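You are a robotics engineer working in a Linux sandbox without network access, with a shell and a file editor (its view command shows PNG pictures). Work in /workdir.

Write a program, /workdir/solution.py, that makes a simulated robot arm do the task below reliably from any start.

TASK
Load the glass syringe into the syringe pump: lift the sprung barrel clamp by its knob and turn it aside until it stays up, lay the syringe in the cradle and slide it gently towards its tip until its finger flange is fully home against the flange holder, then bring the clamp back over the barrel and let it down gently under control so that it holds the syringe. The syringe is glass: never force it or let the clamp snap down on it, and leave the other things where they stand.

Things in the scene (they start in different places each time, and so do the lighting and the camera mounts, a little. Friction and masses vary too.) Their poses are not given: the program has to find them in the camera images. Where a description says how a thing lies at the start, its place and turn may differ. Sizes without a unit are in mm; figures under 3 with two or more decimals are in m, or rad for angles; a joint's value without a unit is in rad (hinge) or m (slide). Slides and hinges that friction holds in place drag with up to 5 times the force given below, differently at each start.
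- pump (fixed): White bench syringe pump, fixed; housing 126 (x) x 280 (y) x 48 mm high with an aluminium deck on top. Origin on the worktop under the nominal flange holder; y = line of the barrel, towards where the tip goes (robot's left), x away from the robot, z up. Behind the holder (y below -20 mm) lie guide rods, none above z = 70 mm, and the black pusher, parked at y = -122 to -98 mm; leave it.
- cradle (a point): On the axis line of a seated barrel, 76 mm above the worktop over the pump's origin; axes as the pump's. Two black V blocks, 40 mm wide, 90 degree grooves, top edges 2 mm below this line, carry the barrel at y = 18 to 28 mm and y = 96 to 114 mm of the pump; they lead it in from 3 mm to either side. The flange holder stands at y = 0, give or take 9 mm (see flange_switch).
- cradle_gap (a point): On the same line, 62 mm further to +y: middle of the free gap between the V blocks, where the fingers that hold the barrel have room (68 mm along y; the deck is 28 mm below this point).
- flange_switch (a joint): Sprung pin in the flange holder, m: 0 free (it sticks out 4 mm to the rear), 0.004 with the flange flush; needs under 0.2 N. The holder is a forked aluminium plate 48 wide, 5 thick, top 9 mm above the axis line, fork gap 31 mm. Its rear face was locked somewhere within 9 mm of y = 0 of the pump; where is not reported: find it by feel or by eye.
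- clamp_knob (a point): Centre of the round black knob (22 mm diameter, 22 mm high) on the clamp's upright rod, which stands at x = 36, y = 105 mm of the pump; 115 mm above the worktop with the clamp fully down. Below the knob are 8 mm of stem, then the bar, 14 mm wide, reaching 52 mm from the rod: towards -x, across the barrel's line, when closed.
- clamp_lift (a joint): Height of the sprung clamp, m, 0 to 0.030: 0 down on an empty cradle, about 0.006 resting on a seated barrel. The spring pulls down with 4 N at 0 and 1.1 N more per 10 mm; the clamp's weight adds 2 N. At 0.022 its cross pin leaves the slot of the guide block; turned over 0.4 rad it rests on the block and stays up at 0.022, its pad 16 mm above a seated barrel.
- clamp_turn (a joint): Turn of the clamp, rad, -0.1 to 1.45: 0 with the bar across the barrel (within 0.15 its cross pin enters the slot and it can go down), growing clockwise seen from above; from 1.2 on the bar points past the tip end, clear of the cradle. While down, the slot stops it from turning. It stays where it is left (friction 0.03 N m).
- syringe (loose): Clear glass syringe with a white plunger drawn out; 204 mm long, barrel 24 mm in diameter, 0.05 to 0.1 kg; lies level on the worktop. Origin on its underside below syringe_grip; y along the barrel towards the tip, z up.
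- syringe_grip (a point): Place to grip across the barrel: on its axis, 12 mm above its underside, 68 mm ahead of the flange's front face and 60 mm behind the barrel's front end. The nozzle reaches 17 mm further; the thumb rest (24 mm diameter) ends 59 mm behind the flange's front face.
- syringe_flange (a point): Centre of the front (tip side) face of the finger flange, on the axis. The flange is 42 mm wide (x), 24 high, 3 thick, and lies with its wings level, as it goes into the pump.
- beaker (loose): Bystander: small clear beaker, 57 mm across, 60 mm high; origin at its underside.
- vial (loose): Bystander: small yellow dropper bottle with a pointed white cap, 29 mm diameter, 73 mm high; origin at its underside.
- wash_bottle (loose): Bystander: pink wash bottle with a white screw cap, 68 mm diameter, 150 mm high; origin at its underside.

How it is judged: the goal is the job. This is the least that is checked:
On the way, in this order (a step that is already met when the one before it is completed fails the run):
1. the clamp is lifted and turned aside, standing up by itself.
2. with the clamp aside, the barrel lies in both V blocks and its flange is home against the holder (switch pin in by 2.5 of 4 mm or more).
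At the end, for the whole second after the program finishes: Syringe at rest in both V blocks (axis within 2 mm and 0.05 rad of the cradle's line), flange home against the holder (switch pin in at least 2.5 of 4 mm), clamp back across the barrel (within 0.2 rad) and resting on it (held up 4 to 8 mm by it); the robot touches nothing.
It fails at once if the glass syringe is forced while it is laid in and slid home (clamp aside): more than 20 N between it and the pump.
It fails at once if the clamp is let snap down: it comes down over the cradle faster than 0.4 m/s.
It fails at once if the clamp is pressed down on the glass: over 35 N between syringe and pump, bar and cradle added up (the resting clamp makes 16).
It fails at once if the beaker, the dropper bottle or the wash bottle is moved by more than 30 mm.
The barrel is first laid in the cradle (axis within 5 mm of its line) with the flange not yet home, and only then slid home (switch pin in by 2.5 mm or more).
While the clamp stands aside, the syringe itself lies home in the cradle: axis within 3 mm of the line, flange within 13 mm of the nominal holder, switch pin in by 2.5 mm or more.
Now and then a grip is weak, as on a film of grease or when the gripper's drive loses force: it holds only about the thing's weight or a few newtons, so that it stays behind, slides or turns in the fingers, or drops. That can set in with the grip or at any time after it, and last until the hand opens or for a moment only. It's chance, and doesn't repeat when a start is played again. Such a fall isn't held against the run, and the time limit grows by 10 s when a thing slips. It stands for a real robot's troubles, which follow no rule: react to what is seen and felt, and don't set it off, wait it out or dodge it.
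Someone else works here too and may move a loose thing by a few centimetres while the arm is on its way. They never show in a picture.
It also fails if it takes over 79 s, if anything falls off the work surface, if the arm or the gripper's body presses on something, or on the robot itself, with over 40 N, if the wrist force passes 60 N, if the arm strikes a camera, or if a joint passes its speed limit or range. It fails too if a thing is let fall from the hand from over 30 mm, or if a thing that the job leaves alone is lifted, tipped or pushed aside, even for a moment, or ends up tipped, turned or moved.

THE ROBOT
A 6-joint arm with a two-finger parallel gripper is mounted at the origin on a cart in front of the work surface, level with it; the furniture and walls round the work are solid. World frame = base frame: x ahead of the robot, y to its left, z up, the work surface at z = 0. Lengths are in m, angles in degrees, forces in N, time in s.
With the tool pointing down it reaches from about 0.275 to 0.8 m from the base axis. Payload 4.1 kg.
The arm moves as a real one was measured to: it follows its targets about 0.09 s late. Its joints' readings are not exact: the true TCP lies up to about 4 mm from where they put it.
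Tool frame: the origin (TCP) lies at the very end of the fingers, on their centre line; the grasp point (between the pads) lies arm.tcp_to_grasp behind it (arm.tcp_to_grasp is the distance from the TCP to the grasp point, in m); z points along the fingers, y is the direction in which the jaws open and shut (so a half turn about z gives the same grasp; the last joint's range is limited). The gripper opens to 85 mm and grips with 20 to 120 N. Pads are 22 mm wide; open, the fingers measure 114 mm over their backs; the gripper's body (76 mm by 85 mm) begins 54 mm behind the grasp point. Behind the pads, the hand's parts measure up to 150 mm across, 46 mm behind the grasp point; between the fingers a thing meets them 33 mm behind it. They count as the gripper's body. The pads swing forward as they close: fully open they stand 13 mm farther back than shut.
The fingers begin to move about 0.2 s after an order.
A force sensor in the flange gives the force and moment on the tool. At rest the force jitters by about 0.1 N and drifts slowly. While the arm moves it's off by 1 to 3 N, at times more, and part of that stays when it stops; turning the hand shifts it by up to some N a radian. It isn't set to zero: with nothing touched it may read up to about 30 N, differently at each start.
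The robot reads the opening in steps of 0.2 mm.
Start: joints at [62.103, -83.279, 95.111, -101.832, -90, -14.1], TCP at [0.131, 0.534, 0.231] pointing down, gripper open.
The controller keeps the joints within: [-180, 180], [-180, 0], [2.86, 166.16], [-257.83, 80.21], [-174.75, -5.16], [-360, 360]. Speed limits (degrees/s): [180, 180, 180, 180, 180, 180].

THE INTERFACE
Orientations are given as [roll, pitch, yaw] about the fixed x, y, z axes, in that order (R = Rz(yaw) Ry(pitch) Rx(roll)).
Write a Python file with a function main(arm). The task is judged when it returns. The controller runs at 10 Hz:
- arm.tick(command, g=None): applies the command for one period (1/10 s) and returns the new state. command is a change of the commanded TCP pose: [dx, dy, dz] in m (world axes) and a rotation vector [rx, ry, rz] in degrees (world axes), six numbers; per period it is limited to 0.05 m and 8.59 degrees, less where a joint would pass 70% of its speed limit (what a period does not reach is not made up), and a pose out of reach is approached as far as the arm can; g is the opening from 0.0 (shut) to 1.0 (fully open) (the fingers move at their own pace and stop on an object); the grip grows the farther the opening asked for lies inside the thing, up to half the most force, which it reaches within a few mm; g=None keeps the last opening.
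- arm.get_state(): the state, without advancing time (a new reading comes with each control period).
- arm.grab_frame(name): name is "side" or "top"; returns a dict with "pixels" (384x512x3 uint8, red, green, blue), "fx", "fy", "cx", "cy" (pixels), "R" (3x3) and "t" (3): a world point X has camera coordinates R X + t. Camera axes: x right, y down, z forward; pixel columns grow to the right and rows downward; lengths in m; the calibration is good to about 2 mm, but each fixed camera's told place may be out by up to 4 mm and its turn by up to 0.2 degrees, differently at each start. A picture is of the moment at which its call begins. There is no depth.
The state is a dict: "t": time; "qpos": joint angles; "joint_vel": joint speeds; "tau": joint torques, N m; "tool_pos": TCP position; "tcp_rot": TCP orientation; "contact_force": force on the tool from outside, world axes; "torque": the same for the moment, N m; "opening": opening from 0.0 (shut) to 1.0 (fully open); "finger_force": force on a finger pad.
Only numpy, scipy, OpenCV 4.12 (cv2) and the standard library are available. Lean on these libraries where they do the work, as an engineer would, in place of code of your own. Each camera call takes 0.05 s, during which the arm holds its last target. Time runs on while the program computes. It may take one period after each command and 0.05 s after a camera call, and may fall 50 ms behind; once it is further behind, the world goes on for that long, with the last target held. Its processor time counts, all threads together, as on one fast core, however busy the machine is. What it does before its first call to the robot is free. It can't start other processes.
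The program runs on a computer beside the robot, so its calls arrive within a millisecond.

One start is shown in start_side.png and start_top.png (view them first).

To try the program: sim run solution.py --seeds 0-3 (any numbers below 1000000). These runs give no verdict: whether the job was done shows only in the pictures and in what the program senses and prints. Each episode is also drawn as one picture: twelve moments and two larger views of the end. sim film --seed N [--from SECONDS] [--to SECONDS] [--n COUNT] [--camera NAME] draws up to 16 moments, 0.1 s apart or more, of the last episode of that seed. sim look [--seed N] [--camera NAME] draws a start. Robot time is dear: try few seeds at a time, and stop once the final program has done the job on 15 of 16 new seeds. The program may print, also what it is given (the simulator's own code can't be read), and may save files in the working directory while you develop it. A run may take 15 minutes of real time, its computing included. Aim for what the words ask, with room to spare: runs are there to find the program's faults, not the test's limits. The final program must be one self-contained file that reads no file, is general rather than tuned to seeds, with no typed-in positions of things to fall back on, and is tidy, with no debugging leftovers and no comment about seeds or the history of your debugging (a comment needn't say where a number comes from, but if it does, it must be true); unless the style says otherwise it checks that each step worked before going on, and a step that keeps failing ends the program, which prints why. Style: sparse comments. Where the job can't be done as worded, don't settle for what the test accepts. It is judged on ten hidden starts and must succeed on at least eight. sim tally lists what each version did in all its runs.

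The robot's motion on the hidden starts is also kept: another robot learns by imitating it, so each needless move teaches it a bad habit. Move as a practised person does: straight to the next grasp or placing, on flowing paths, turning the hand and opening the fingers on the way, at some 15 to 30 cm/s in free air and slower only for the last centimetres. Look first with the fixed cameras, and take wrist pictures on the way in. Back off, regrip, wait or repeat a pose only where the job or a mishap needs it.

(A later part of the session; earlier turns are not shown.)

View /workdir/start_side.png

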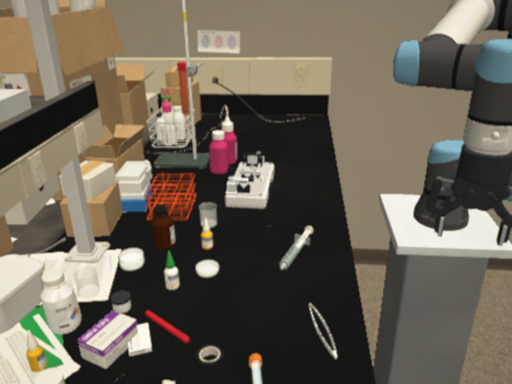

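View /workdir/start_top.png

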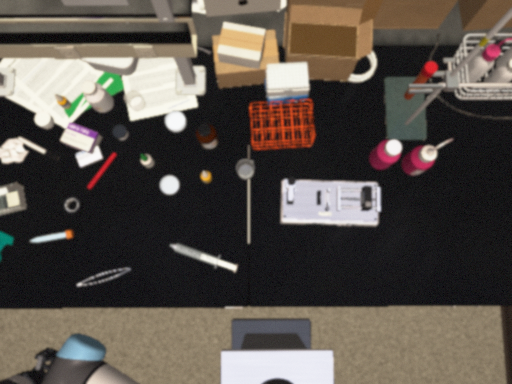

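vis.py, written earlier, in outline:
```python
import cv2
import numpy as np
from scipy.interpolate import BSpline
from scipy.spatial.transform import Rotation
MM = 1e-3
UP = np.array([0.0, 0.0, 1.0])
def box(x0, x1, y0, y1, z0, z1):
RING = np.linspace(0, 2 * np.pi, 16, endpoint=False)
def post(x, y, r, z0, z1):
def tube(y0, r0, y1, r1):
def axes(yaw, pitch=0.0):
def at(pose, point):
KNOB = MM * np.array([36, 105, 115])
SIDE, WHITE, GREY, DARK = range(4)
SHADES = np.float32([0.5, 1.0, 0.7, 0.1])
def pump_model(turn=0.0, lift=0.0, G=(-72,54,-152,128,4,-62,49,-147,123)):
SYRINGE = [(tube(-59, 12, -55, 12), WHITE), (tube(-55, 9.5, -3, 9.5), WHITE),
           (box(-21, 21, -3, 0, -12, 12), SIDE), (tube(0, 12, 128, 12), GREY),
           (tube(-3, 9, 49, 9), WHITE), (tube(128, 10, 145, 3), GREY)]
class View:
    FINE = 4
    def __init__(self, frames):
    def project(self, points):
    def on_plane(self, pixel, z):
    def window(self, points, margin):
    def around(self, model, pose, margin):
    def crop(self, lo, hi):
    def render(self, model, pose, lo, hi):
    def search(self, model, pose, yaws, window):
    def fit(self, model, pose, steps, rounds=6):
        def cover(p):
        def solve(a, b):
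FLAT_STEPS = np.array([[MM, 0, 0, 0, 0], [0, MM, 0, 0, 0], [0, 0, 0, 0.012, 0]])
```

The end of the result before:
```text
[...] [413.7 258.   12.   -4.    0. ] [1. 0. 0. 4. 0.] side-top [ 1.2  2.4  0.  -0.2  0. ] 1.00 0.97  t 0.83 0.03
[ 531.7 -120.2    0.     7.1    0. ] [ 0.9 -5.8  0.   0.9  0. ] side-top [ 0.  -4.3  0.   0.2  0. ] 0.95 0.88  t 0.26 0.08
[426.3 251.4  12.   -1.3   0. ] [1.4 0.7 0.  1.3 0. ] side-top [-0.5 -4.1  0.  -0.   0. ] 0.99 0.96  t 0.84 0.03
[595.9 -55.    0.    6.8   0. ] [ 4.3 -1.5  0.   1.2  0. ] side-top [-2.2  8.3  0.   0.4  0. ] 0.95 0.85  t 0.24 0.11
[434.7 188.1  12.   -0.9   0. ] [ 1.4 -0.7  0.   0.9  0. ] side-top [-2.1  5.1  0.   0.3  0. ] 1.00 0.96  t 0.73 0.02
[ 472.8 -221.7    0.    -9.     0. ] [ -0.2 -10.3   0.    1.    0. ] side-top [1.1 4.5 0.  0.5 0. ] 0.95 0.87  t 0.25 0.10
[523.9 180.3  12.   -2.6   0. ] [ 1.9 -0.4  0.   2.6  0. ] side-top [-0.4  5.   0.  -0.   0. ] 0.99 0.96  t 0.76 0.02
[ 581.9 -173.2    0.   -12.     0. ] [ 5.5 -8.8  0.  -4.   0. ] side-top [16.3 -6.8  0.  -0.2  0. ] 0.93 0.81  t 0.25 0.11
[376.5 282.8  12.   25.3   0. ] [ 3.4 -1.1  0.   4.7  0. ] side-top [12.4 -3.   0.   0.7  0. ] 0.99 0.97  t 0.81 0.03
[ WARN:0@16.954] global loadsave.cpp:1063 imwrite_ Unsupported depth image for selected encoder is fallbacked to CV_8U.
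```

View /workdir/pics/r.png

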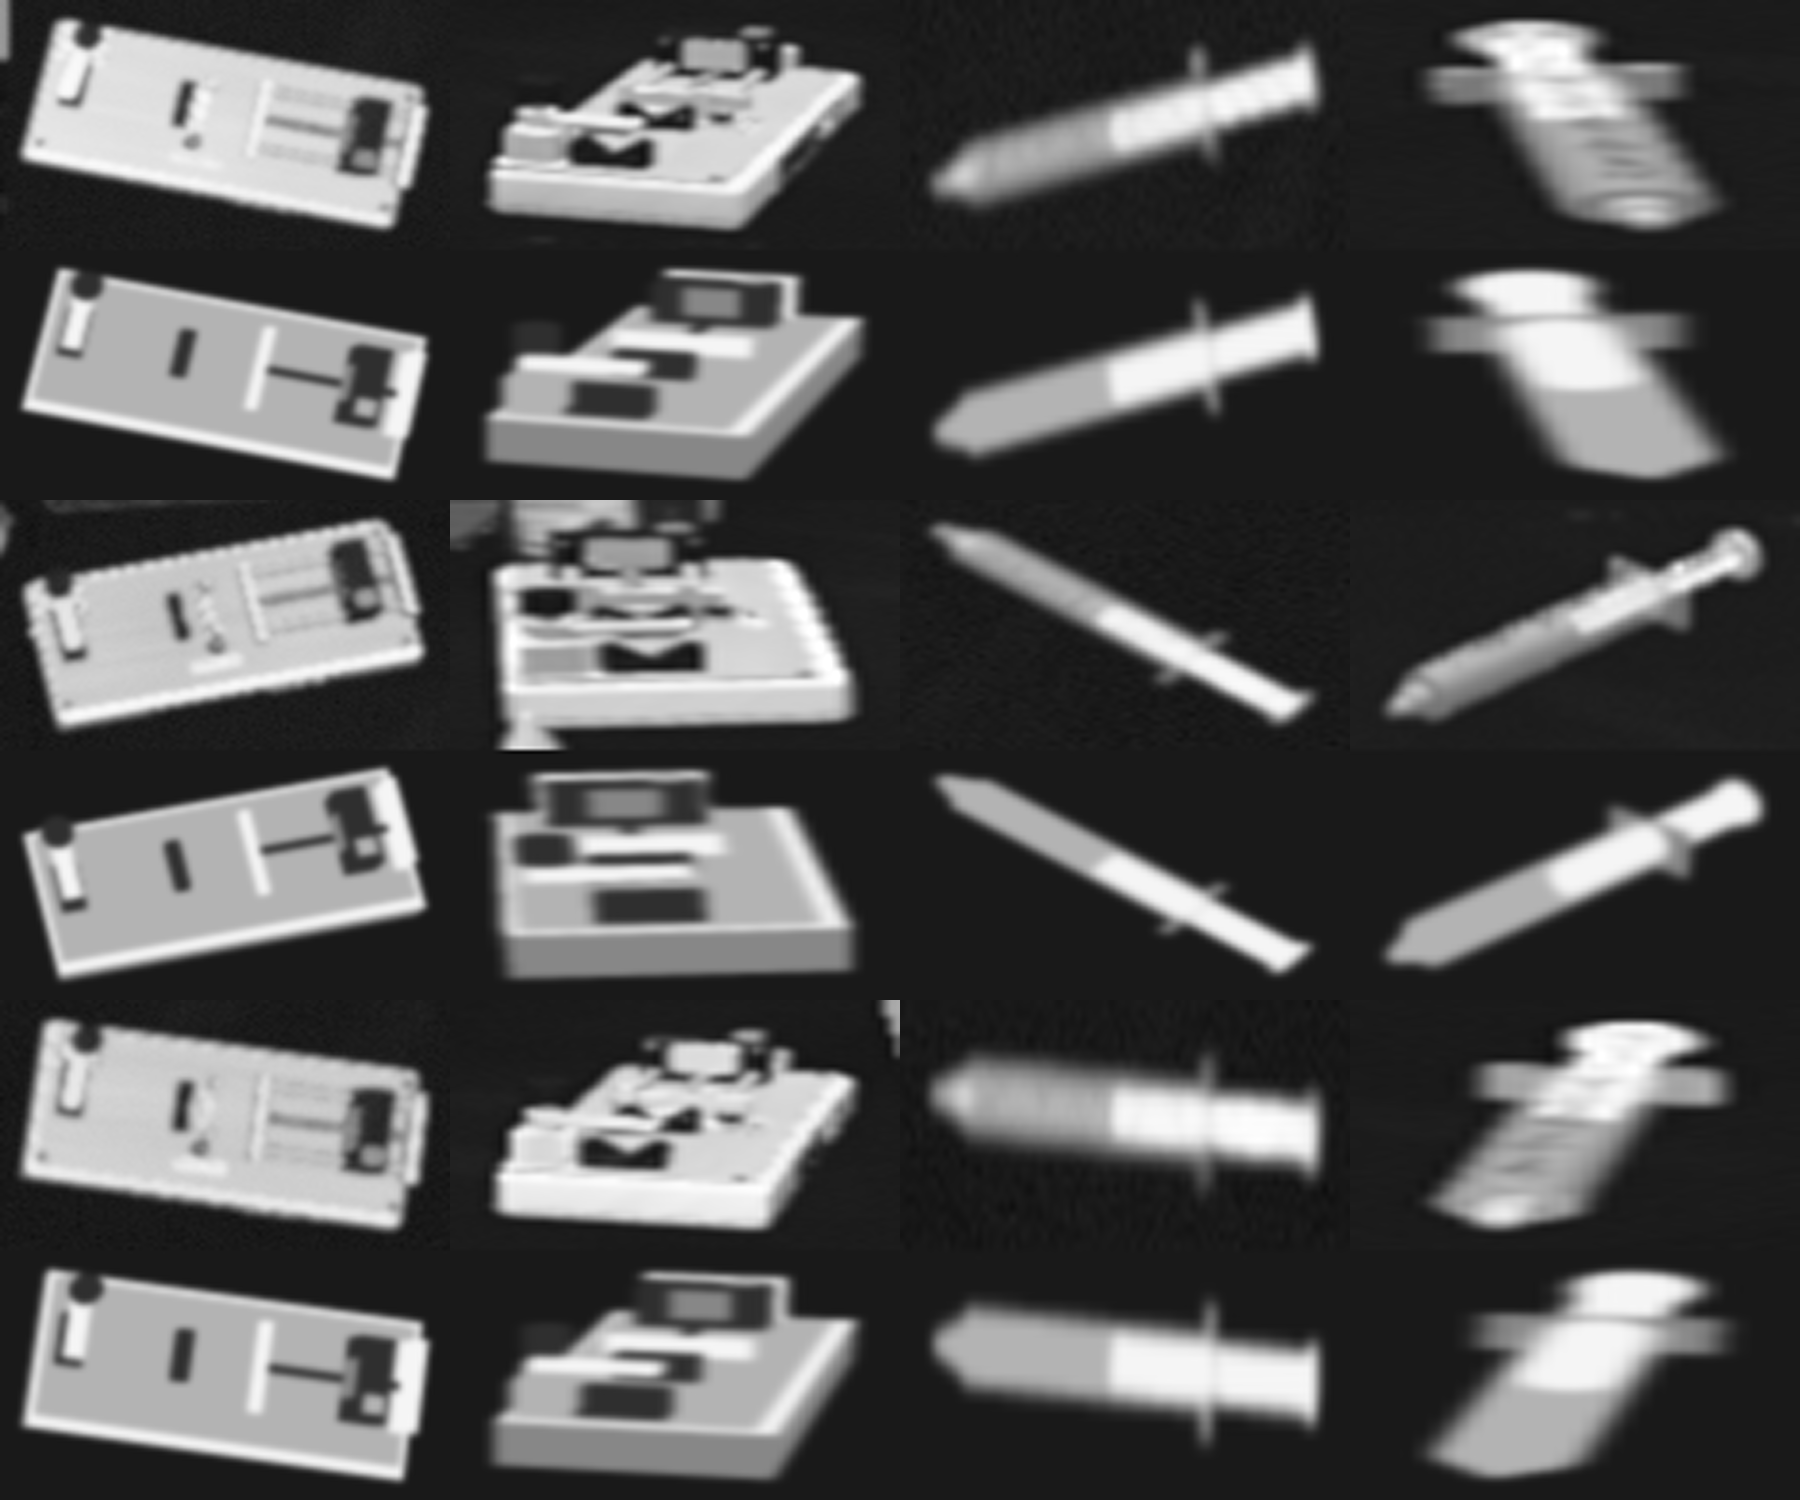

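```bash
cd /workdir; cat > t2.py <<'E'
from vis import *
import pickle
np.set_printoptions(precision=1,suppress=True,linewidth=200)
F=[pickle.load(open(f'data/f{i}.pkl','rb'))[0] for i in range(12)]
P=pickle.load(open('data/pp.pkl','rb'))
V=[(View(f[n]),P[i][k]) for i,f in enumerate(F) for k,n in enumerate(('top','side'))]
def vee(y0,y1):
    return [(MM*np.array([(s*x,y,z) for x,z in ((0,48),(20,48),(20,74),(15,74),(0,59)) for y in (y0,y1)]),DARK) for s in (-1,1)]
def M(g):
    return [(box(*g[:5],g[5]),SIDE),(box(*g[:4],g[5],g[5]),WHITE),(box(*g[6:10],48,48),GREY),
    (box(-g[10],g[10],g[11],g[12],48,g[13]),GREY),(box(-g[14],g[14],-137,-39,g[15],g[15]+1),DARK),(box(-g[16],g[16],-122,-98,g[17],g[18]),DARK),
    (box(-g[19],g[19],-98,-97,g[20],g[21]),SIDE),(box(*g[22:26],g[26],g[26]),GREY),(box(-36,36,-39,-32,g[27],g[27]),WHITE),*vee(18,28),*vee(96,114),
    (box(36-g[28],36+g[28],105-g[29],105+g[29],48,g[30]),GREY),(box(-16,36+g[31],98,112,g[32],96),WHITE),(post(36,105,11,104,126),DARK)]
g=np.array([-72,54,-152,128,4,46,-62,49,-147,123,36,-146,-137,80,3,58,33,52,92,15,62,90,-26,-12,-118,-104,97,66,13,13,80,8,88.])
for it in range(7):
    A=[];b=[];W=[]
    for v,p in V:
        p,s=v.fit(M(g),p,FLAT_STEPS);W.append((v,p))
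        lo,hi=v.around(M(g),p,5);seen=v.crop(lo,hi).ravel()
        c=lambda g,p=p:np.c_[v.render(M(g),p,lo,hi).reshape(-1,4),np.ones(len(seen))]
        h=c(g);sh=np.linalg.lstsq(h,seen)[0];e=seen-h@sh;w=1/np.hypot(1,e/25)
        J=np.array([(c(g+d)-c(g-d))@sh/2 for d in np.eye(len(g))]).T*w[:,None]
        N=np.c_[h,np.array([(c(g,p+d)-c(g,p-d))@sh/2 for d in FLAT_STEPS]).T]*w[:,None]
        J-=N@np.linalg.lstsq(N,J)[0]
        A.append(J);b.append(e*w)
    V=W;A=np.vstack(A);b=np.hstack(b);g=g+np.clip(np.linalg.solve(A.T@A+50*np.eye(len(g)),A.T@b),-3,3);print(b.std(),g)
for i in range(12):
    v,p=V[2*i];print((V[2*i+1][1]-p)*[1e3,1e3,0,57.3,0],end=' ')
    X,Y=np.meshgrid(np.arange(-38,-24,.5),np.arange(-16,18,.5),indexing='ij')
    im=cv2.remap(v.grey,v.project(at(p,MM*np.stack([X,Y,X*0+56],-1))).astype('f4'),None,cv2.INTER_CUBIC)
    im=cv2.GaussianBlur(im,(0,0),6);k=np.unravel_index(im.argmin(),im.shape);print(X[k],Y[k],im.min()/np.median(im))
E
OPENBLAS_NUM_THREADS=1 python3 t2.py
cat vis.py > e1.py; cat >> e1.py <<'E'
def main(arm):
    np.set_printoptions(precision=2,suppress=True,linewidth=200)
    top,side=[View([arm.grab_frame(n) for _ in range(2)]) for n in('top','side')]
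    m=pump_model()
    p,s=top.fit(m,top.search(m,np.r_[.5,0,0,0,0],np.radians(np.arange(-48,49,8)),top.window(REACH,0)),FLAT_STEPS,12)
    q,s=side.fit(m,p,FLAT_STEPS,12);p=p+(q-p)*[.5,.2,0,.3,0]
    k=at(p,KNOB);st=arm.get_state();c=np.r_[st['tool_pos'],st['tcp_rot'][2]]
    F0=np.array(st['contact_force']);T0=np.array(st['torque']);R=axes(p[3])
    def tick(n,g=None):
        nonlocal c,st
        d=n-c;st=arm.tick([*d[:3],0,0,d[3]],g);c=n.copy()
        print('%.1f'%st['t'],(c[:3]-k)@R*1e3,(st['tool_pos']-k)@R*1e3,'%.1f'%st['tcp_rot'][2],'F',(st['contact_force']-F0)@R,(st['torque']-T0)@R,g and round(g*85,1),'%.1f %.1f'%(st['opening']*85,st['finger_force']))
    def go(n,N,g=None):
        a=c.copy()
        for u in np.arange(1,N+1)/N: tick(a+(n-a)*(3*u*u-2*u**3),g)
    y=np.degrees(p[3])+180
    go(np.r_[k+.05*UP,y],30,50/85);go(np.r_[k-.008*UP,y],8)
    for i in range(3):tick(c)
    F0=np.array(st['contact_force']);T0=np.array(st['torque'])
    def adm(gain=.00003):
        f=st['contact_force']-F0
        return np.r_[np.clip(f[:2]*gain,-.002,.002),0,0]
    for w in np.arange(48,14,-1.5):tick(c+adm(.00006),w/85)
    for i in range(8):tick(c+adm())
    for ax in(0,1):
        for sg in(1,-1):
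            tick(c+np.r_[R[:,ax]*sg*.0004,0])
            for i in range(4):tick(c)
    for i in range(13):tick(c+adm()+[0,0,.002,0])
    for i in range(26):tick(c+adm()+[0,0,0,-3])
    for i in range(8):tick(c+adm()+[0,0,-.0006,0])
    for i in range(5):tick(c,.5)
    go(c+[0,0,.05,0],6)
E
sim run e1.py --seeds 0
```

```text
9.854879717473917 [ -71.7   54.4 -151.   129.     5.9   44.2  -59.6   50.1 -150.   125.5   34.4 -149.  -137.5   77.     2.    57.7   32.4   52.2   91.2   15.7   60.8   89.7  -26.1  -13.5 -117.5 -103.4   97.5   65.3
   12.7   11.9   80.1    7.5   88.7]
9.27096316756804 [ -71.5   54.7 -151.   129.6    7.1   42.5  -60.1   50.5 -149.3  127.8   34.2 -150.8 -139.1   74.     1.7   56.9   32.2   52.5   90.8   16.    60.7   90.1  -26.2  -13.8 -117.3 -103.2   97.8   64.9
   12.5   10.1   80.1    7.    89.3]
8.998215645143334 [ -71.5   54.9 -151.1  129.9    7.9   41.5  -60.3   50.5 -148.2  129.4   34.4 -151.3 -141.7   71.4    1.5   56.3   32.2   52.7   90.7   16.    60.8   90.6  -26.2  -13.9 -117.2 -103.    98.3   65.
   12.7    8.1   80.5    6.7   89.7]
8.939499589016915 [ -71.4   55.1 -150.8  130.     8.1   40.9  -60.4   50.4 -147.4  130.2   34.5 -151.4 -143.5   70.7    1.5   55.8   32.1   52.8   90.6   16.2   60.8   90.9  -26.2  -13.9 -117.2 -102.9   98.4   65.
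   12.6    7.8   80.5    6.5   89.9]
8.927527652300967 [ -71.4   55.1 -150.7  130.1    8.3   40.9  -60.3   50.2 -147.3  130.1   34.5 -151.4 -142.5   70.5    1.5   55.6   32.1   52.8   90.5   16.2   60.8   91.   -26.2  -13.9 -117.2 -102.8   98.4   65.
   12.7    6.8   80.7    6.3   90. ]
8.922969771466633 [ -71.4   55.1 -150.6  130.1    8.4   40.9  -60.3   50.2 -147.3  130.3   34.5 -151.4 -141.4   70.5    1.5   55.2   32.1   52.9   90.4   16.2   60.9   91.   -26.2  -13.8 -117.2 -102.8   98.5   65.
   12.6    6.7   80.7    6.3   90.1]
8.917934623135455 [ -71.4   55.1 -150.6  130.1    8.4   40.9  -60.3   50.2 -147.3  130.2   34.5 -151.4 -142.6   70.4    1.5   54.7   32.1   52.9   90.4   16.2   60.9   91.1  -26.2  -13.8 -117.2 -102.8   98.6   64.8
   12.6    6.6   80.8    6.2   90.2]
[-2.7 15.3  0.   0.   0. ] -30.5 10.0 0.7341066
[ 1.4 -6.3  0.   0.   0. ] -31.5 1.5 0.74241203
[ 4.  18.7  0.   0.1  0. ] -30.5 6.0 0.7274046
[-0.2 -4.6  0.  -0.4  0. ] -31.5 -3.0 0.7868851
[ 7.1 -1.8  0.   0.2  0. ] -29.5 5.5 0.77914816
[1.5 4.7 0.  0.2 0. ] -30.0 -3.5 0.75795585
[-0.6  2.6  0.  -0.4  0. ] -31.0 13.5 0.71120846
[ 1.   6.7  0.  -0.2  0. ] -31.0 0.5 0.76456845
[-0.9 -1.7  0.  -0.1  0. ] -32.0 12.0 0.7278568
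[-2.9 12.3  0.   0.3  0. ] -32.5 8.0 0.7800721
[ 1.7 11.1  0.   0.1  0. ] -30.0 5.0 0.73821586
[15.3 -1.   0.  -0.   0. ] -31.5 -3.0 0.6996123
seed 0: ran (16.69 s, 0.19 s of it while the program computed)
  peaks (forces smoothed over 0.04 s; joint_speed as a share of its limit): {'wrist_N': 33.73, 'joint_speed': 0.49}
  printed:
    0.5 [-470.16  421.84  116.09] [-471.28  422.83  116.22] 76.3 F [-0.39  0.31 -0.22] [0.03 0.02 0.  ] 50.0 85.0 0.0
    0.6 [-465.68  417.83  115.46] [-469.11  420.84  115.86] 76.7 F [-1.19  0.73 -0.83] [0.06 0.04 0.  ] 50.0 85.0 0.0
    0.7 [-458.49  411.37  114.45] [-464.22  416.52  115.25] 77.7 F [-1.61  0.6  -0.07] [0.05 0.05 0.  ] 50.0 72.9 0.0
    0.8 [-448.77  402.65  113.09] [-456.59  409.73  114.19] 79.2 F [-1.3   0.85 -0.32] [0.06 0.05 0.  ] 50.0 58.8 0.0
    0.9 [-436.75  391.87  111.4 ] [-446.5   400.73  112.79] 81.1 F [-1.32  0.12 -0.97] [ 0.06  0.05 -0.01] 50.0 50.1 0.0
    1.0 [-422.64  379.2   109.41] [-434.15  389.69  111.08] 83.5 F [-1.35  0.75 -0.45] [0.05 0.05 0.  ] 50.0 49.9 0.0
    1.1 [-406.64  364.85  107.16] [-419.69  376.8   109.06] 86.3 F [-1.88  0.33  0.02] [ 0.05  0.07 -0.  ] 50.0 49.9 0.0
    1.2 [-388.96  348.98  104.68] [-403.42  362.26  106.81] 89.4 F [-1.89  0.21 -0.14] [ 0.05  0.07 -0.  ] 50.0 49.9 0.0
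    1.3 [-369.81  331.8   101.98] [-385.48  346.22  104.31] 92.9 F [-3.2  -0.72 -0.07] [0.04 0.1  0.02] 50.0 49.9 0.0
    1.4 [-349.4   313.5    99.12] [-366.11  328.92  101.59] 96.7 F [-3.16  0.6  -0.56] [0.05 0.09 0.  ] 50.0 49.9 0.0
    1.5 [-327.95  294.25   96.1 ] [-345.55  310.52   98.72] 100.6 F [-2.91  0.27  0.05] [0.06 0.09 0.01] 50.0 49.9 0.0
    1.6 [-305.66  274.25   92.97] [-323.96  291.21   95.67] 104.8 F [-4.22  0.19  0.41] [0.07 0.12 0.01] 50.0 49.9 0.0
    1.7 [-282.74  253.68   89.74] [-301.57  271.18   92.53] 109.2 F [-4.15 -1.26 -0.66] [0.05 0.14 0.01] 50.0 49.9 0.0
    1.8 [-259.4   232.74   86.46] [-278.6   250.59   89.29] 113.6 F [-5.31 -0.88 -0.73] [0.05 0.14 0.01] 50.0 49.9 0.0
    1.9 [-235.85  211.61   83.15] [-255.28  229.68   86.  ] 118.1 F [-3.84 -1.06  0.24] [0.05 0.16 0.02] 50.0 49.9 0.0
    2.0 [-212.3   190.48   79.84] [-231.77  208.61   82.66] 122.7 F [-5.17 -1.52 -0.04] [0.02 0.18 0.01] 50.0 49.9 0.0
    2.1 [-188.96  169.54   76.56] [-208.31  187.56   79.37] 127.3 F [-5.56 -2.13 -0.4 ] [0.03 0.19 0.02] 50.0 49.9 0.0
    2.2 [-166.04  148.97   73.34] [-185.09  166.71   76.08] 131.8 F [-6.38 -2.96 -0.22] [0.01 0.2  0.02] 50.0 49.9 0.0
    2.3 [-143.74  128.97   70.21] [-162.33  146.26   72.91] 136.2 F [-5.86 -2.72  0.2 ] [-0.    0.22  0.01] 50.0 49.9 0.0
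    2.4 [-122.29  109.72   67.19] [-140.25  126.38   69.8 ] 140.5 F [-6.5  -4.38 -0.64] [-0.01  0.23  0.03] 50.0 49.9 0.0
    2.5 [-101.89   91.42   64.32] [-119.    107.26   66.82] 144.6 F [-7.21 -4.53 -0.74] [-0.03  0.22  0.02] 50.0 49.9 0.0
    2.6 [-82.74  74.24  61.63] [-98.87  89.13  63.96] 148.5 F [-7.33 -4.9  -0.19] [-0.04  0.25  0.03] 50.0 49.9 0.0
    2.7 [-65.06  58.37  59.15] [-80.01  72.13  61.31] 152.2 F [-7.17 -5.3  -0.26] [-0.06  0.26  0.01] 50.0 49.9 0.0
    2.8 [-49.06  44.01  56.9 ] [-62.62  56.47  58.88] 155.5 F [-6.46 -5.18 -0.5 ] [-0.07  0.25  0.03] 50.0 49.9 0.0
    2.9 [-34.94  31.35  54.91] [-46.98  42.37  56.63] 158.6 F [-6.61 -6.7   0.32] [-0.07  0.27  0.03] 50.0 49.9 0.0
    3.0 [-22.92  20.57  53.22] [-33.27  29.97  54.67] 161.3 F [-6.82 -7.05 -0.16] [-0.1   0.26  0.03] 50.0 49.9 0.0
    3.1 [-13.21  11.85  51.86] [-21.63  19.47  53.05] 163.5 F [-7.06 -5.56  0.13] [-0.11  0.27  0.02] 50.0 49.9 0.0
    3.2 [-6.01  5.39 50.84] [-12.37  11.09  51.7 ] 165.3 F [-6.66 -7.26  0.1 ] [-0.11  0.27  0.03] 50.0 49.9 0.0
    3.3 [-1.54  1.38 50.22] [-5.65  5.05 50.75] 166.6 F [-6.82 -6.98 -0.32] [-0.12  0.27  0.03] 50.0 49.9 0.0
    3.4 [-0.  0. 50.] [-1.67  1.44 50.23] 167.4 F [-6.89 -7.21  0.12] [-0.12  0.27  0.03] 50.0 49.9 0.0
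    3.5 [-0.    0.   47.51] [-0.16  0.16 49.33] 167.7 F [-7.33 -6.63  0.36] [-0.11  0.3   0.03] None 49.9 0.0
    3.6 [-0.    0.   40.94] [ 0.08  0.01 46.  ] 167.7 F [-6.97 -6.59  0.34] [-0.09  0.29  0.03] None 49.9 0.0
    3.7 [-0.    0.   31.65] [ 0.12 -0.01 39.13] 167.8 F [-6.88 -7.26  0.36] [-0.1   0.3   0.03] None 49.9 0.0
    3.8 [-0.  0. 21.] [ 0.11 -0.01 29.82] 167.8 F [-6.63 -7.46  0.54] [-0.11  0.29  0.03] None 49.9 0.0
    3.9 [-0.    0.   10.35] [ 0.06  0.01 19.29] 167.8 F [-6.51 -6.86 -0.15] [-0.1   0.29  0.03] None 49.9 0.0
    4.0 [-0.    0.    1.06] [ 0.   -0.01  9.  ] 167.8 F [-7.13 -6.44  0.64] [-0.11  0.31  0.02] None 49.9 0.0
    4.1 [ 0.    0.   -5.51] [-0.06 -0.01  0.27] 167.8 F [-6.71 -6.93 -0.09] [-0.1   0.3   0.03] None 49.9 0.0
    4.2 [ 0.  0. -8.] [-0.13 -0.02 -5.48] 167.8 F [-6.8  -7.24 -0.32] [-0.09  0.29  0.03] None 49.9 0.0
    4.3 [ 0.  0. -8.] [-0.11 -0.   -7.75] 167.8 F [-6.7  -7.05 -0.3 ] [-0.1   0.29  0.04] None 49.9 0.0
    4.4 [ 0.  0. -8.] [-0.05 -0.01 -8.04] 167.8 F [-6.65 -7.23 -0.25] [-0.09  0.28  0.03] None 49.9 0.0
    4.5 [ 0.  0. -8.] [-0.02 -0.02 -8.02] 167.8 F [-6.84 -7.08 -0.44] [-0.1   0.28  0.03] None 49.9 0.0
    4.6 [ 0.  0. -8.] [ 0.01 -0.03 -8.  ] 167.8 F [0.28 0.06 0.15] [-0.    0.    0.01] 48.0 49.9 0.0
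    4.7 [ 0.02  0.   -8.  ] [ 0.    0.01 -7.98] 167.8 F [ 0.05 -0.09  0.26] [ 0.01  0.02 -0.  ] 46.5 49.9 0.0
    4.8 [ 0.02 -0.   -8.  ] [-0.   -0.02 -8.01] 167.8 F [ 0.12 -0.19  0.24] [-0.  0.  0.] 45.0 48.1 0.0
    4.9 [ 0.03 -0.01 -8.  ] [ 0.02 -0.   -7.98] 167.8 F [ 0.2  -0.01  0.04] [-0.  0. -0.] 43.5 46.5 0.0
    5.0 [ 0.04 -0.01 -8.  ] [ 0.03 -0.01 -8.02] 167.8 F [ 0.27 -0.23  0.33] [0.01 0.   0.01] 42.0 44.9 0.0
    5.1 [ 0.05 -0.03 -8.  ] [ 0.05 -0.03 -7.99] 167.8 F [0.14 0.01 0.21] [ 0.01  0.   -0.01] 40.5 43.5 0.0
    5.2 [ 0.06 -0.03 -8.  ] [ 0.05 -0.03 -8.  ] 167.8 F [ 0.1  -0.16  0.27] [0.01 0.01 0.01] 39.0 41.9 0.0
    5.3 [ 0.07 -0.04 -8.  ] [ 0.05 -0.04 -8.  ] 167.8 F [-0.03 -0.14  0.42] [ 0. -0. -0.] 37.5 40.6 0.0
    5.4 [ 0.07 -0.04 -8.  ] [ 0.07 -0.05 -8.  ] 167.8 F [-0.01 -0.11  0.28] [0.   0.01 0.02] 36.0 39.0 0.0
    5.5 [ 0.07 -0.05 -8.  ] [ 0.06 -0.06 -7.99] 167.8 F [ 0.28 -0.15  0.39] [0. 0. 0.] 34.5 37.6 0.0
    5.6 [ 0.08 -0.06 -8.  ] [ 0.06 -0.06 -8.01] 167.8 F [-0.21 -0.17  0.14] [-0.01  0.   -0.  ] 33.0 36.0 0.0
    5.7 [ 0.07 -0.07 -8.  ] [ 0.06 -0.07 -8.01] 167.8 F [ 0.01 -0.19  0.24] [-0.    0.    0.01] 31.5 34.4 0.0
    5.8 [ 0.07 -0.08 -8.  ] [ 0.07 -0.07 -8.  ] 167.8 F [ 0.23 -0.29  0.48] [ 0.01  0.01 -0.  ] 30.0 33.0 0.0
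    5.9 [ 0.09 -0.1  -8.  ] [ 0.06 -0.09 -8.  ] 167.8 F [-0.12 -0.15  0.25] [-0.01  0.01 -0.01] 28.5 31.5 0.0
    6.0 [ 0.08 -0.11 -8.  ] [ 0.1  -0.25 -7.95] 167.7 F [-0.09 -1.35  0.83] [-0.42  0.06  0.01] 27.0 30.1 0.8
    6.1 [ 0.07 -0.19 -8.  ] [ 0.17 -0.51 -7.86] 167.7 F [-0.42 -3.8   2.41] [-1.05  0.17 -0.01] 25.5 28.5 1.9
    6.2 [ 0.05 -0.42 -8.  ] [ 0.26 -0.84 -7.74] 167.7 F [-0.86 -5.86  3.85] [-1.62  0.26 -0.02] 24.0 27.1 3.0
    6.3 [-0.   -0.77 -8.  ] [ 0.31 -1.27 -7.67] 167.7 F [-1.14 -7.64  5.28] [-2.07  0.34 -0.03] 22.5 25.5 3.8
    6.4 [-0.07 -1.23 -8.  ] [ 0.31 -1.76 -7.57] 167.7 F [-1.07 -8.66  6.58] [-2.41  0.37 -0.03] 21.0 24.2 4.4
    6.5 [-0.14 -1.75 -8.  ] [ 0.32 -2.33 -7.5 ] 167.7 F [-1.34 -9.34  7.39] [-2.66  0.39 -0.03] 19.5 22.6 4.9
    6.6 [-0.22 -2.31 -8.  ] [ 0.31 -2.88 -7.41] 167.7 F [-1.54 -9.03  8.81] [-2.62  0.44 -0.02] 18.0 21.4 15.4
    6.7 [-0.31 -2.85 -8.  ] [ 0.32 -3.21 -7.3 ] 167.7 F [-1.51 -6.58 10.44] [-1.94  0.44 -0.02] 16.5 20.5 43.3
    6.8 [-0.4  -3.24 -8.  ] [ 0.26 -3.47 -7.22] 167.7 F [-1.43 -4.49 10.81] [-1.28  0.38 -0.03] 15.0 19.8 59.3
    6.9 [-0.44 -3.38 -8.  ] [ 0.16 -3.64 -7.25] 167.7 F [-1.   -3.24 10.86] [-0.87  0.26 -0.03] None 19.8 59.2
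    7.0 [-0.47 -3.48 -8.  ] [ 0.14 -3.72 -7.24] 167.7 F [-0.72 -2.37 10.51] [-0.71  0.21 -0.03] None 19.8 59.2
    7.1 [-0.5  -3.55 -8.  ] [ 0.1  -3.75 -7.24] 167.7 F [-1.02 -2.05 10.22] [-0.59  0.18 -0.02] None 19.8 59.2
    7.2 [-0.53 -3.61 -8.  ] [ 0.1  -3.81 -7.25] 167.7 F [-0.54 -1.77 10.4 ] [-0.49  0.14 -0.03] None 19.8 59.2
    7.3 [-0.54 -3.66 -8.  ] [ 0.07 -3.83 -7.23] 167.7 F [-0.67 -1.33 10.  ] [-0.41  0.1  -0.02] None 19.8 59.2
    7.4 [-0.56 -3.7  -8.  ] [ 0.07 -3.84 -7.21] 167.7 F [-0.38 -1.4  10.19] [-0.35  0.07 -0.03] None 19.8 59.2
    7.5 [-0.57 -3.74 -8.  ] [ 0.02 -3.87 -7.23] 167.7 F [-0.25 -1.17 10.03] [-0.3   0.05 -0.03] None 19.8 59.2
    7.6 [-0.58 -3.78 -8.  ] [ 0.03 -3.9  -7.25] 167.7 F [-0.1  -0.98  9.98] [-0.25  0.03 -0.02] None 19.8 59.2
    7.7 [-0.18 -3.78 -8.  ] [ 0.13 -3.9  -7.25] 167.7 F [-0.4  -0.63 10.31] [-0.22  0.17 -0.03] None 19.8 59.2
    7.8 [-0.18 -3.78 -8.  ] [ 0.3  -3.9  -7.24] 167.7 F [-1.45 -0.73 10.84] [-0.23  0.46 -0.02] None 19.8 59.3
    7.9 [-0.18 -3.78 -8.  ] [ 0.33 -3.91 -7.25] 167.7 F [-1.51 -0.9  11.11] [-0.24  0.48 -0.03] None 19.8 59.3
    8.0 [-0.18 -3.78 -8.  ] [ 0.31 -3.9  -7.27] 167.7 F [-1.59 -0.98 11.04] [-0.24  0.49 -0.03] None 19.8 59.3
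    8.1 [-0.18 -3.78 -8.  ] [ 0.3  -3.91 -7.27] 167.7 F [-1.65 -0.73 11.15] [-0.24  0.48 -0.03] None 19.8 59.3
    8.2 [-0.58 -3.78 -8.  ] [ 0.22 -3.9  -7.23] 167.7 F [-0.99 -0.8  10.99] [-0.23  0.33 -0.02] None 19.8 59.3
    8.3 [-0.58 -3.78 -8.  ] [ 0.04 -3.93 -7.26] 167.7 F [-0.18 -0.94 10.01] [-0.23  0.06 -0.03] None 19.8 59.2
    8.4 [-0.58 -3.78 -8.  ] [ 0.02 -3.91 -7.23] 167.7 F [-0.13 -1.21 10.15] [-0.22  0.02 -0.03] None 19.8 59.2
    8.5 [-0.58 -3.78 -8.  ] [ 0.02 -3.91 -7.24] 167.7 F [ 0.15 -1.07  9.99] [-0.22  0.02 -0.04] None 19.8 59.2
    8.6 [-0.58 -3.78 -8.  ] [ 0.02 -3.9  -7.24] 167.7 F [-0.06 -1.01 10.16] [-0.23  0.02 -0.02] None 19.8 59.2
    8.7 [-0.58 -3.38 -8.  ] [ 0.02 -3.78 -7.22] 167.7 F [-0.21 -1.68 10.28] [-0.43  0.03 -0.02] None 19.8 59.2
    8.8 [-0.58 -3.38 -8.  ] [ 0.02 -3.7  -7.24] 167.7 F [-0.04 -2.7  10.18] [-0.75  0.06 -0.02] None 19.8 59.2
    8.9 [-0.58 -3.38 -8.  ] [ 0.04 -3.7  -7.23] 167.7 F [-0.25 -2.77 10.37] [-0.79  0.06 -0.02] None 19.8 59.2
    9.0 [-0.58 -3.38 -8.  ] [ 0.03 -3.7  -7.23] 167.7 F [-0.21 -2.7  10.34] [-0.78  0.06 -0.02] None 19.8 59.2
    9.1 [-0.58 -3.38 -8.  ] [ 0.04 -3.71 -7.23] 167.7 F [-0.35 -2.68 10.33] [-0.77  0.06 -0.02] None 19.8 59.2
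    9.2 [-0.58 -3.78 -8.  ] [ 0.03 -3.8  -7.24] 167.7 F [-0.19 -2.35 10.36] [-0.57  0.05 -0.02] None 19.8 59.2
    9.3 [-0.58 -3.78 -8.  ] [ 0.03 -3.92 -7.25] 167.7 F [ 0.14 -1.14 10.17] [-0.25  0.03 -0.02] None 19.8 59.2
    9.4 [-0.58 -3.78 -8.  ] [ 0.04 -3.91 -7.22] 167.7 F [-0.21 -0.89 10.34] [-0.22  0.01 -0.03] None 19.8 59.2
    9.5 [-0.58 -3.78 -8.  ] [ 0.01 -3.91 -7.25] 167.7 F [-0.04 -1.16 10.2 ] [-0.23  0.02 -0.02] None 19.8 59.2
    9.6 [-0.58 -3.78 -8.  ] [ 0.03 -3.91 -7.22] 167.7 F [ 0.01 -1.07 10.29] [-0.22  0.02 -0.03] None 19.8 59.2
    9.7 [-0.58 -3.81 -6.  ] [-0.22 -3.92 -6.94] 167.7 F [ 2.1  -1.28 -1.03] [-0.25 -0.5  -0.02] None 19.8 58.6
    9.8 [-0.52 -3.85 -4.  ] [-0.54 -3.94 -5.82] 167.7 F [ 3.74 -1.13 -5.77] [-0.16 -1.08 -0.01] None 19.8 58.8
    9.9 [-0.41 -3.88 -2.  ] [-0.47 -3.98 -3.91] 167.7 F [ 3.29 -1.45 -5.77] [-0.11 -1.    0.  ] None 19.8 58.8
    10.0 [-0.31 -3.93  0.  ] [-0.42 -4.   -1.97] 167.7 F [ 2.96 -0.97 -6.31] [-0.07 -0.91 -0.01] None 19.8 58.8
    10.1 [-0.22 -3.96  2.  ] [-0.37 -4.    0.  ] 167.7 F [ 3.03 -0.37 -6.22] [ 0.01 -0.83 -0.02] None 19.8 58.8
    10.2 [-0.13 -3.97  4.  ] [-0.3  -4.01  1.97] 167.7 F [ 2.94 -0.17 -6.54] [ 0.02 -0.77 -0.02] None 19.8 58.8
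    10.3 [-0.04 -3.97  6.  ] [-0.26 -4.02  3.94] 167.7 F [ 2.78 -0.93 -6.98] [ 0.03 -0.72 -0.02] None 19.8 58.8
    10.4 [ 0.04 -4.    8.  ] [-0.21 -4.03  5.89] 167.7 F [ 2.18 -0.28 -7.64] [ 0.05 -0.63 -0.02] None 19.8 58.8
    10.5 [ 0.11 -4.01 10.  ] [-0.18 -4.02  7.85] 167.8 F [ 2.05 -0.46 -7.63] [ 0.09 -0.58 -0.01] None 19.8 58.8
    10.6 [ 0.17 -4.02 12.  ] [-0.14 -4.03  9.83] 167.7 F [ 2.09 -0.19 -7.35] [ 0.08 -0.53 -0.03] None 19.8 58.9
    10.7 [ 0.23 -4.03 14.  ] [-0.1  -4.04 11.79] 167.7 F [ 2.09 -0.29 -7.49] [ 0.09 -0.5  -0.02] None 19.8 58.9
    10.8 [ 0.3  -4.04 16.  ] [-0.08 -4.03 13.76] 167.7 F [ 1.16 -0.8  -7.86] [ 0.09 -0.43 -0.02] None 19.8 58.9
    10.9 [ 0.33 -4.06 18.  ] [-0.02 -4.05 15.75] 167.7 F [ 1.5  -0.38 -7.87] [ 0.11 -0.4  -0.02] None 19.8 58.9
    11.0 [ 0.38 -4.07 18.  ] [ 0.03 -4.07 17.21] 166.9 F [ 1.21 -0.01 -8.56] [ 0.13 -0.34  0.15] None 19.8 58.9
    11.1 [ 0.41 -4.07 18.  ] [ 0.06 -4.01 17.41] 164.2 F [ 1.42  0.3  -8.48] [ 0.28 -0.42  0.15] None 19.8 58.9
    11.2 [ 0.46 -4.06 18.  ] [ 0.07 -3.94 17.41] 161.3 F [ 1.03  1.67 -8.68] [ 0.46 -0.47  0.14] None 19.8 58.9
    11.3 [ 0.49 -4.01 18.  ] [ 0.11 -3.89 17.41] 158.3 F [ 1.11  1.75 -8.56] [ 0.57 -0.5   0.16] None 19.8 58.9
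    11.4 [ 0.52 -3.96 18.  ] [ 0.14 -3.79 17.43] 155.3 F [ 1.76  2.85 -8.26] [ 0.69 -0.55  0.15] None 19.8 58.9
    11.5 [ 0.57 -3.88 18.  ] [ 0.19 -3.72 17.44] 152.3 F [ 1.53  3.59 -9.  ] [ 0.77 -0.57  0.14] None 19.8 58.9
    11.6 [ 0.62 -3.77 18.  ] [ 0.24 -3.64 17.43] 149.3 F [ 1.78  4.02 -7.91] [ 0.77 -0.61  0.15] None 19.8 58.9
    11.7 [ 0.67 -3.65 18.  ] [ 0.33 -3.54 17.46] 146.3 F [ 2.14  3.43 -7.84] [ 0.72 -0.65  0.15] None 19.8 58.9
    11.8 [ 0.74 -3.54 18.  ] [ 0.37 -3.44 17.44] 143.3 F [ 2.49  4.06 -8.68] [ 0.7  -0.69  0.16] None 19.8 58.9
    11.9 [ 0.81 -3.42 18.  ] [ 0.43 -3.34 17.45] 140.3 F [ 3.23  3.82 -8.62] [ 0.65 -0.72  0.15] None 19.8 58.9
    12.0 [ 0.91 -3.31 18.  ] [ 0.53 -3.24 17.45] 137.3 F [ 2.65  4.32 -8.46] [ 0.58 -0.71  0.14] None 19.8 58.9
    12.1 [ 0.99 -3.18 18.  ] [ 0.59 -3.14 17.43] 134.3 F [ 3.    4.63 -8.13] [ 0.5  -0.71  0.15] None 19.8 58.9
    12.2 [ 1.08 -3.04 18.  ] [ 0.71 -3.05 17.46] 131.3 F [ 2.84  4.18 -8.56] [ 0.41 -0.72  0.14] None 19.8 58.9
    12.3 [ 1.16 -2.91 18.  ] [ 0.82 -2.96 17.48] 128.3 F [ 2.62  4.53 -8.37] [ 0.3  -0.7   0.13] None 19.8 58.9
    12.4 [ 1.24 -2.78 18.  ] [ 0.87 -2.88 17.45] 125.3 F [ 2.6   4.23 -8.59] [ 0.19 -0.7   0.14] None 19.8 58.9
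    12.5 [ 1.32 -2.65 18.  ] [ 0.97 -2.78 17.46] 122.3 F [ 3.41  4.74 -8.01] [ 0.11 -0.73  0.14] None 19.8 58.9
    12.6 [ 1.42 -2.51 18.  ] [ 1.05 -2.69 17.46] 119.3 F [ 3.13  4.47 -8.34] [-0.01 -0.73  0.13] None 19.8 58.9
    12.7 [ 1.51 -2.38 18.  ] [ 1.12 -2.57 17.41] 116.3 F [ 3.33  3.74 -8.3 ] [-0.12 -0.71  0.13] None 19.8 58.9
    12.8 [ 1.61 -2.26 18.  ] [ 1.22 -2.49 17.44] 113.3 F [ 3.75  4.11 -8.52] [-0.24 -0.73  0.14] None 19.8 58.9
    12.9 [ 1.73 -2.14 18.  ] [ 1.32 -2.41 17.43] 110.3 F [ 3.8   3.22 -8.27] [-0.35 -0.71  0.13] None 19.8 58.9
    13.0 [ 1.84 -2.04 18.  ] [ 1.43 -2.34 17.43] 107.3 F [ 4.24  2.99 -8.13] [-0.45 -0.69  0.13] None 19.8 58.9
    13.1 [ 1.97 -1.95 18.  ] [ 1.54 -2.29 17.42] 104.3 F [ 4.36  3.65 -8.33] [-0.53 -0.67  0.14] None 19.8 58.9
    13.2 [ 2.1  -1.84 18.  ] [ 1.68 -2.21 17.43] 101.3 F [ 4.58  3.37 -7.97] [-0.64 -0.65  0.12] None 19.8 58.9
    13.3 [ 2.24 -1.74 18.  ] [ 1.8  -2.13 17.41] 98.3 F [ 4.61  2.67 -8.48] [-0.77 -0.61  0.14] None 19.8 58.9
    13.4 [ 2.38 -1.66 18.  ] [ 1.92 -2.11 17.41] 95.3 F [ 4.97  2.76 -8.09] [-0.86 -0.57  0.14] None 19.8 58.9
    13.5 [ 2.52 -1.58 18.  ] [ 2.03 -2.03 17.4 ] 92.3 F [ 4.18  2.71 -8.3 ] [-0.95 -0.53  0.13] None 19.8 58.9
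    13.6 [ 2.65 -1.5  17.4 ] [ 2.14 -2.   17.21] 90.2 F [ 4.9   2.12 -8.27] [-1.07 -0.39  0.13] None 19.8 58.9
    13.7 [ 2.8  -1.44 16.8 ] [ 2.21 -1.94 16.64] 89.8 F [ 4.39  2.03 -7.86] [-1.16 -0.23  0.13] None 19.8 59.0
    13.8 [ 2.93 -1.37 16.2 ] [ 2.31 -1.91 16.  ] 89.7 F [ 3.57  1.5  -7.97] [-1.24 -0.04  0.12] None 19.8 59.0
    13.9 [ 3.04 -1.33 15.6 ] [ 2.36 -1.87 15.36] 89.7 F [ 2.97  1.84 -7.81] [-1.3   0.14  0.12] None 19.8 59.0
    14.0 [ 3.12 -1.27 15.  ] [ 2.63 -1.91 15.12] 89.7 F [-0.97  0.3   3.26] [-1.69  1.28  0.11] None 19.8 60.2
    14.1 [ 3.1  -1.27 14.4 ] [ 2.84 -1.93 14.98] 89.7 F [-4.15 -0.5  11.26] [-1.95  2.26  0.11] None 19.8 61.3
    14.2 [ 2.97 -1.28 13.8 ] [ 3.02 -1.99 14.88] 89.7 F [-6.34 -1.24 19.2 ] [-2.14  3.01  0.11] None 19.8 62.2
    14.3 [ 2.78 -1.32 13.2 ] [ 3.06 -2.06 14.69] 89.7 F [-8.5  -1.37 26.61] [-2.29  3.65  0.11] None 19.8 63.2
    14.4 [ 2.78 -1.32 13.2 ] [ 3.12 -2.11 14.67] 89.7 F [-9.51 -1.83 29.97] [-2.37  3.96  0.11] 42.5 19.8 63.6
    14.5 [ 2.78 -1.32 13.2 ] [ 3.11 -2.1  14.7 ] 89.7 F [-9.3  -1.93 29.78] [-2.4   3.94  0.11] 42.5 19.8 63.6
    14.6 [ 2.78 -1.32 13.2 ] [ 2.8  -1.43 13.5 ] 89.7 F [ 4.8   6.95 -0.03] [ 0.14 -0.23 -0.01] 42.5 33.0 0.0
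    14.7 [ 2.78 -1.32 13.2 ] [ 2.79 -1.36 13.24] 89.7 F [4.89 6.76 0.17] [ 0.13 -0.24 -0.03] 42.5 42.4 0.0
    14.8 [ 2.78 -1.32 13.2 ] [ 2.77 -1.33 13.2 ] 89.8 F [4.87 6.66 0.15] [ 0.12 -0.24 -0.02] 42.5 42.4 0.0
    14.9 [ 2.78 -1.32 16.9 ] [ 2.68 -1.32 14.15] 89.8 F [5.04 6.6  0.02] [ 0.12 -0.25 -0.03] None 42.4 0.0
    15.0 [ 2.78 -1.32 26.16] [ 2.62 -1.34 18.89] 89.8 F [ 4.75  6.87 -0.24] [ 0.13 -0.23 -0.02] None 42.4 0.0
    15.1 [ 2.78 -1.32 38.2 ] [ 2.71 -1.33 28.29] 89.8 F [4.36 7.4  0.16] [ 0.13 -0.24 -0.03] None 42.4 0.0
    15.2 [ 2.78 -1.32 50.24] [ 2.82 -1.32 40.08] 89.8 F [5.67 7.49 0.66] [ 0.13 -0.25 -0.03] None 42.4 0.0
    15.3 [ 2.78 -1.32 59.5 ] [ 2.89 -1.33 51.39] 89.8 F [5.15 7.27 0.11] [ 0.12 -0.27 -0.03] None 42.4 0.0
    15.4 [ 2.78 -1.32 63.2 ] [ 2.95 -1.31 59.56] 89.8 F [5.2  6.58 0.71] [ 0.13 -0.25 -0.02] None 42.4 0.0
seed 0 drawn, picture: /workdir/pics/film_13_0.png
1 run
```

View /workdir/pics/film_13_0.png

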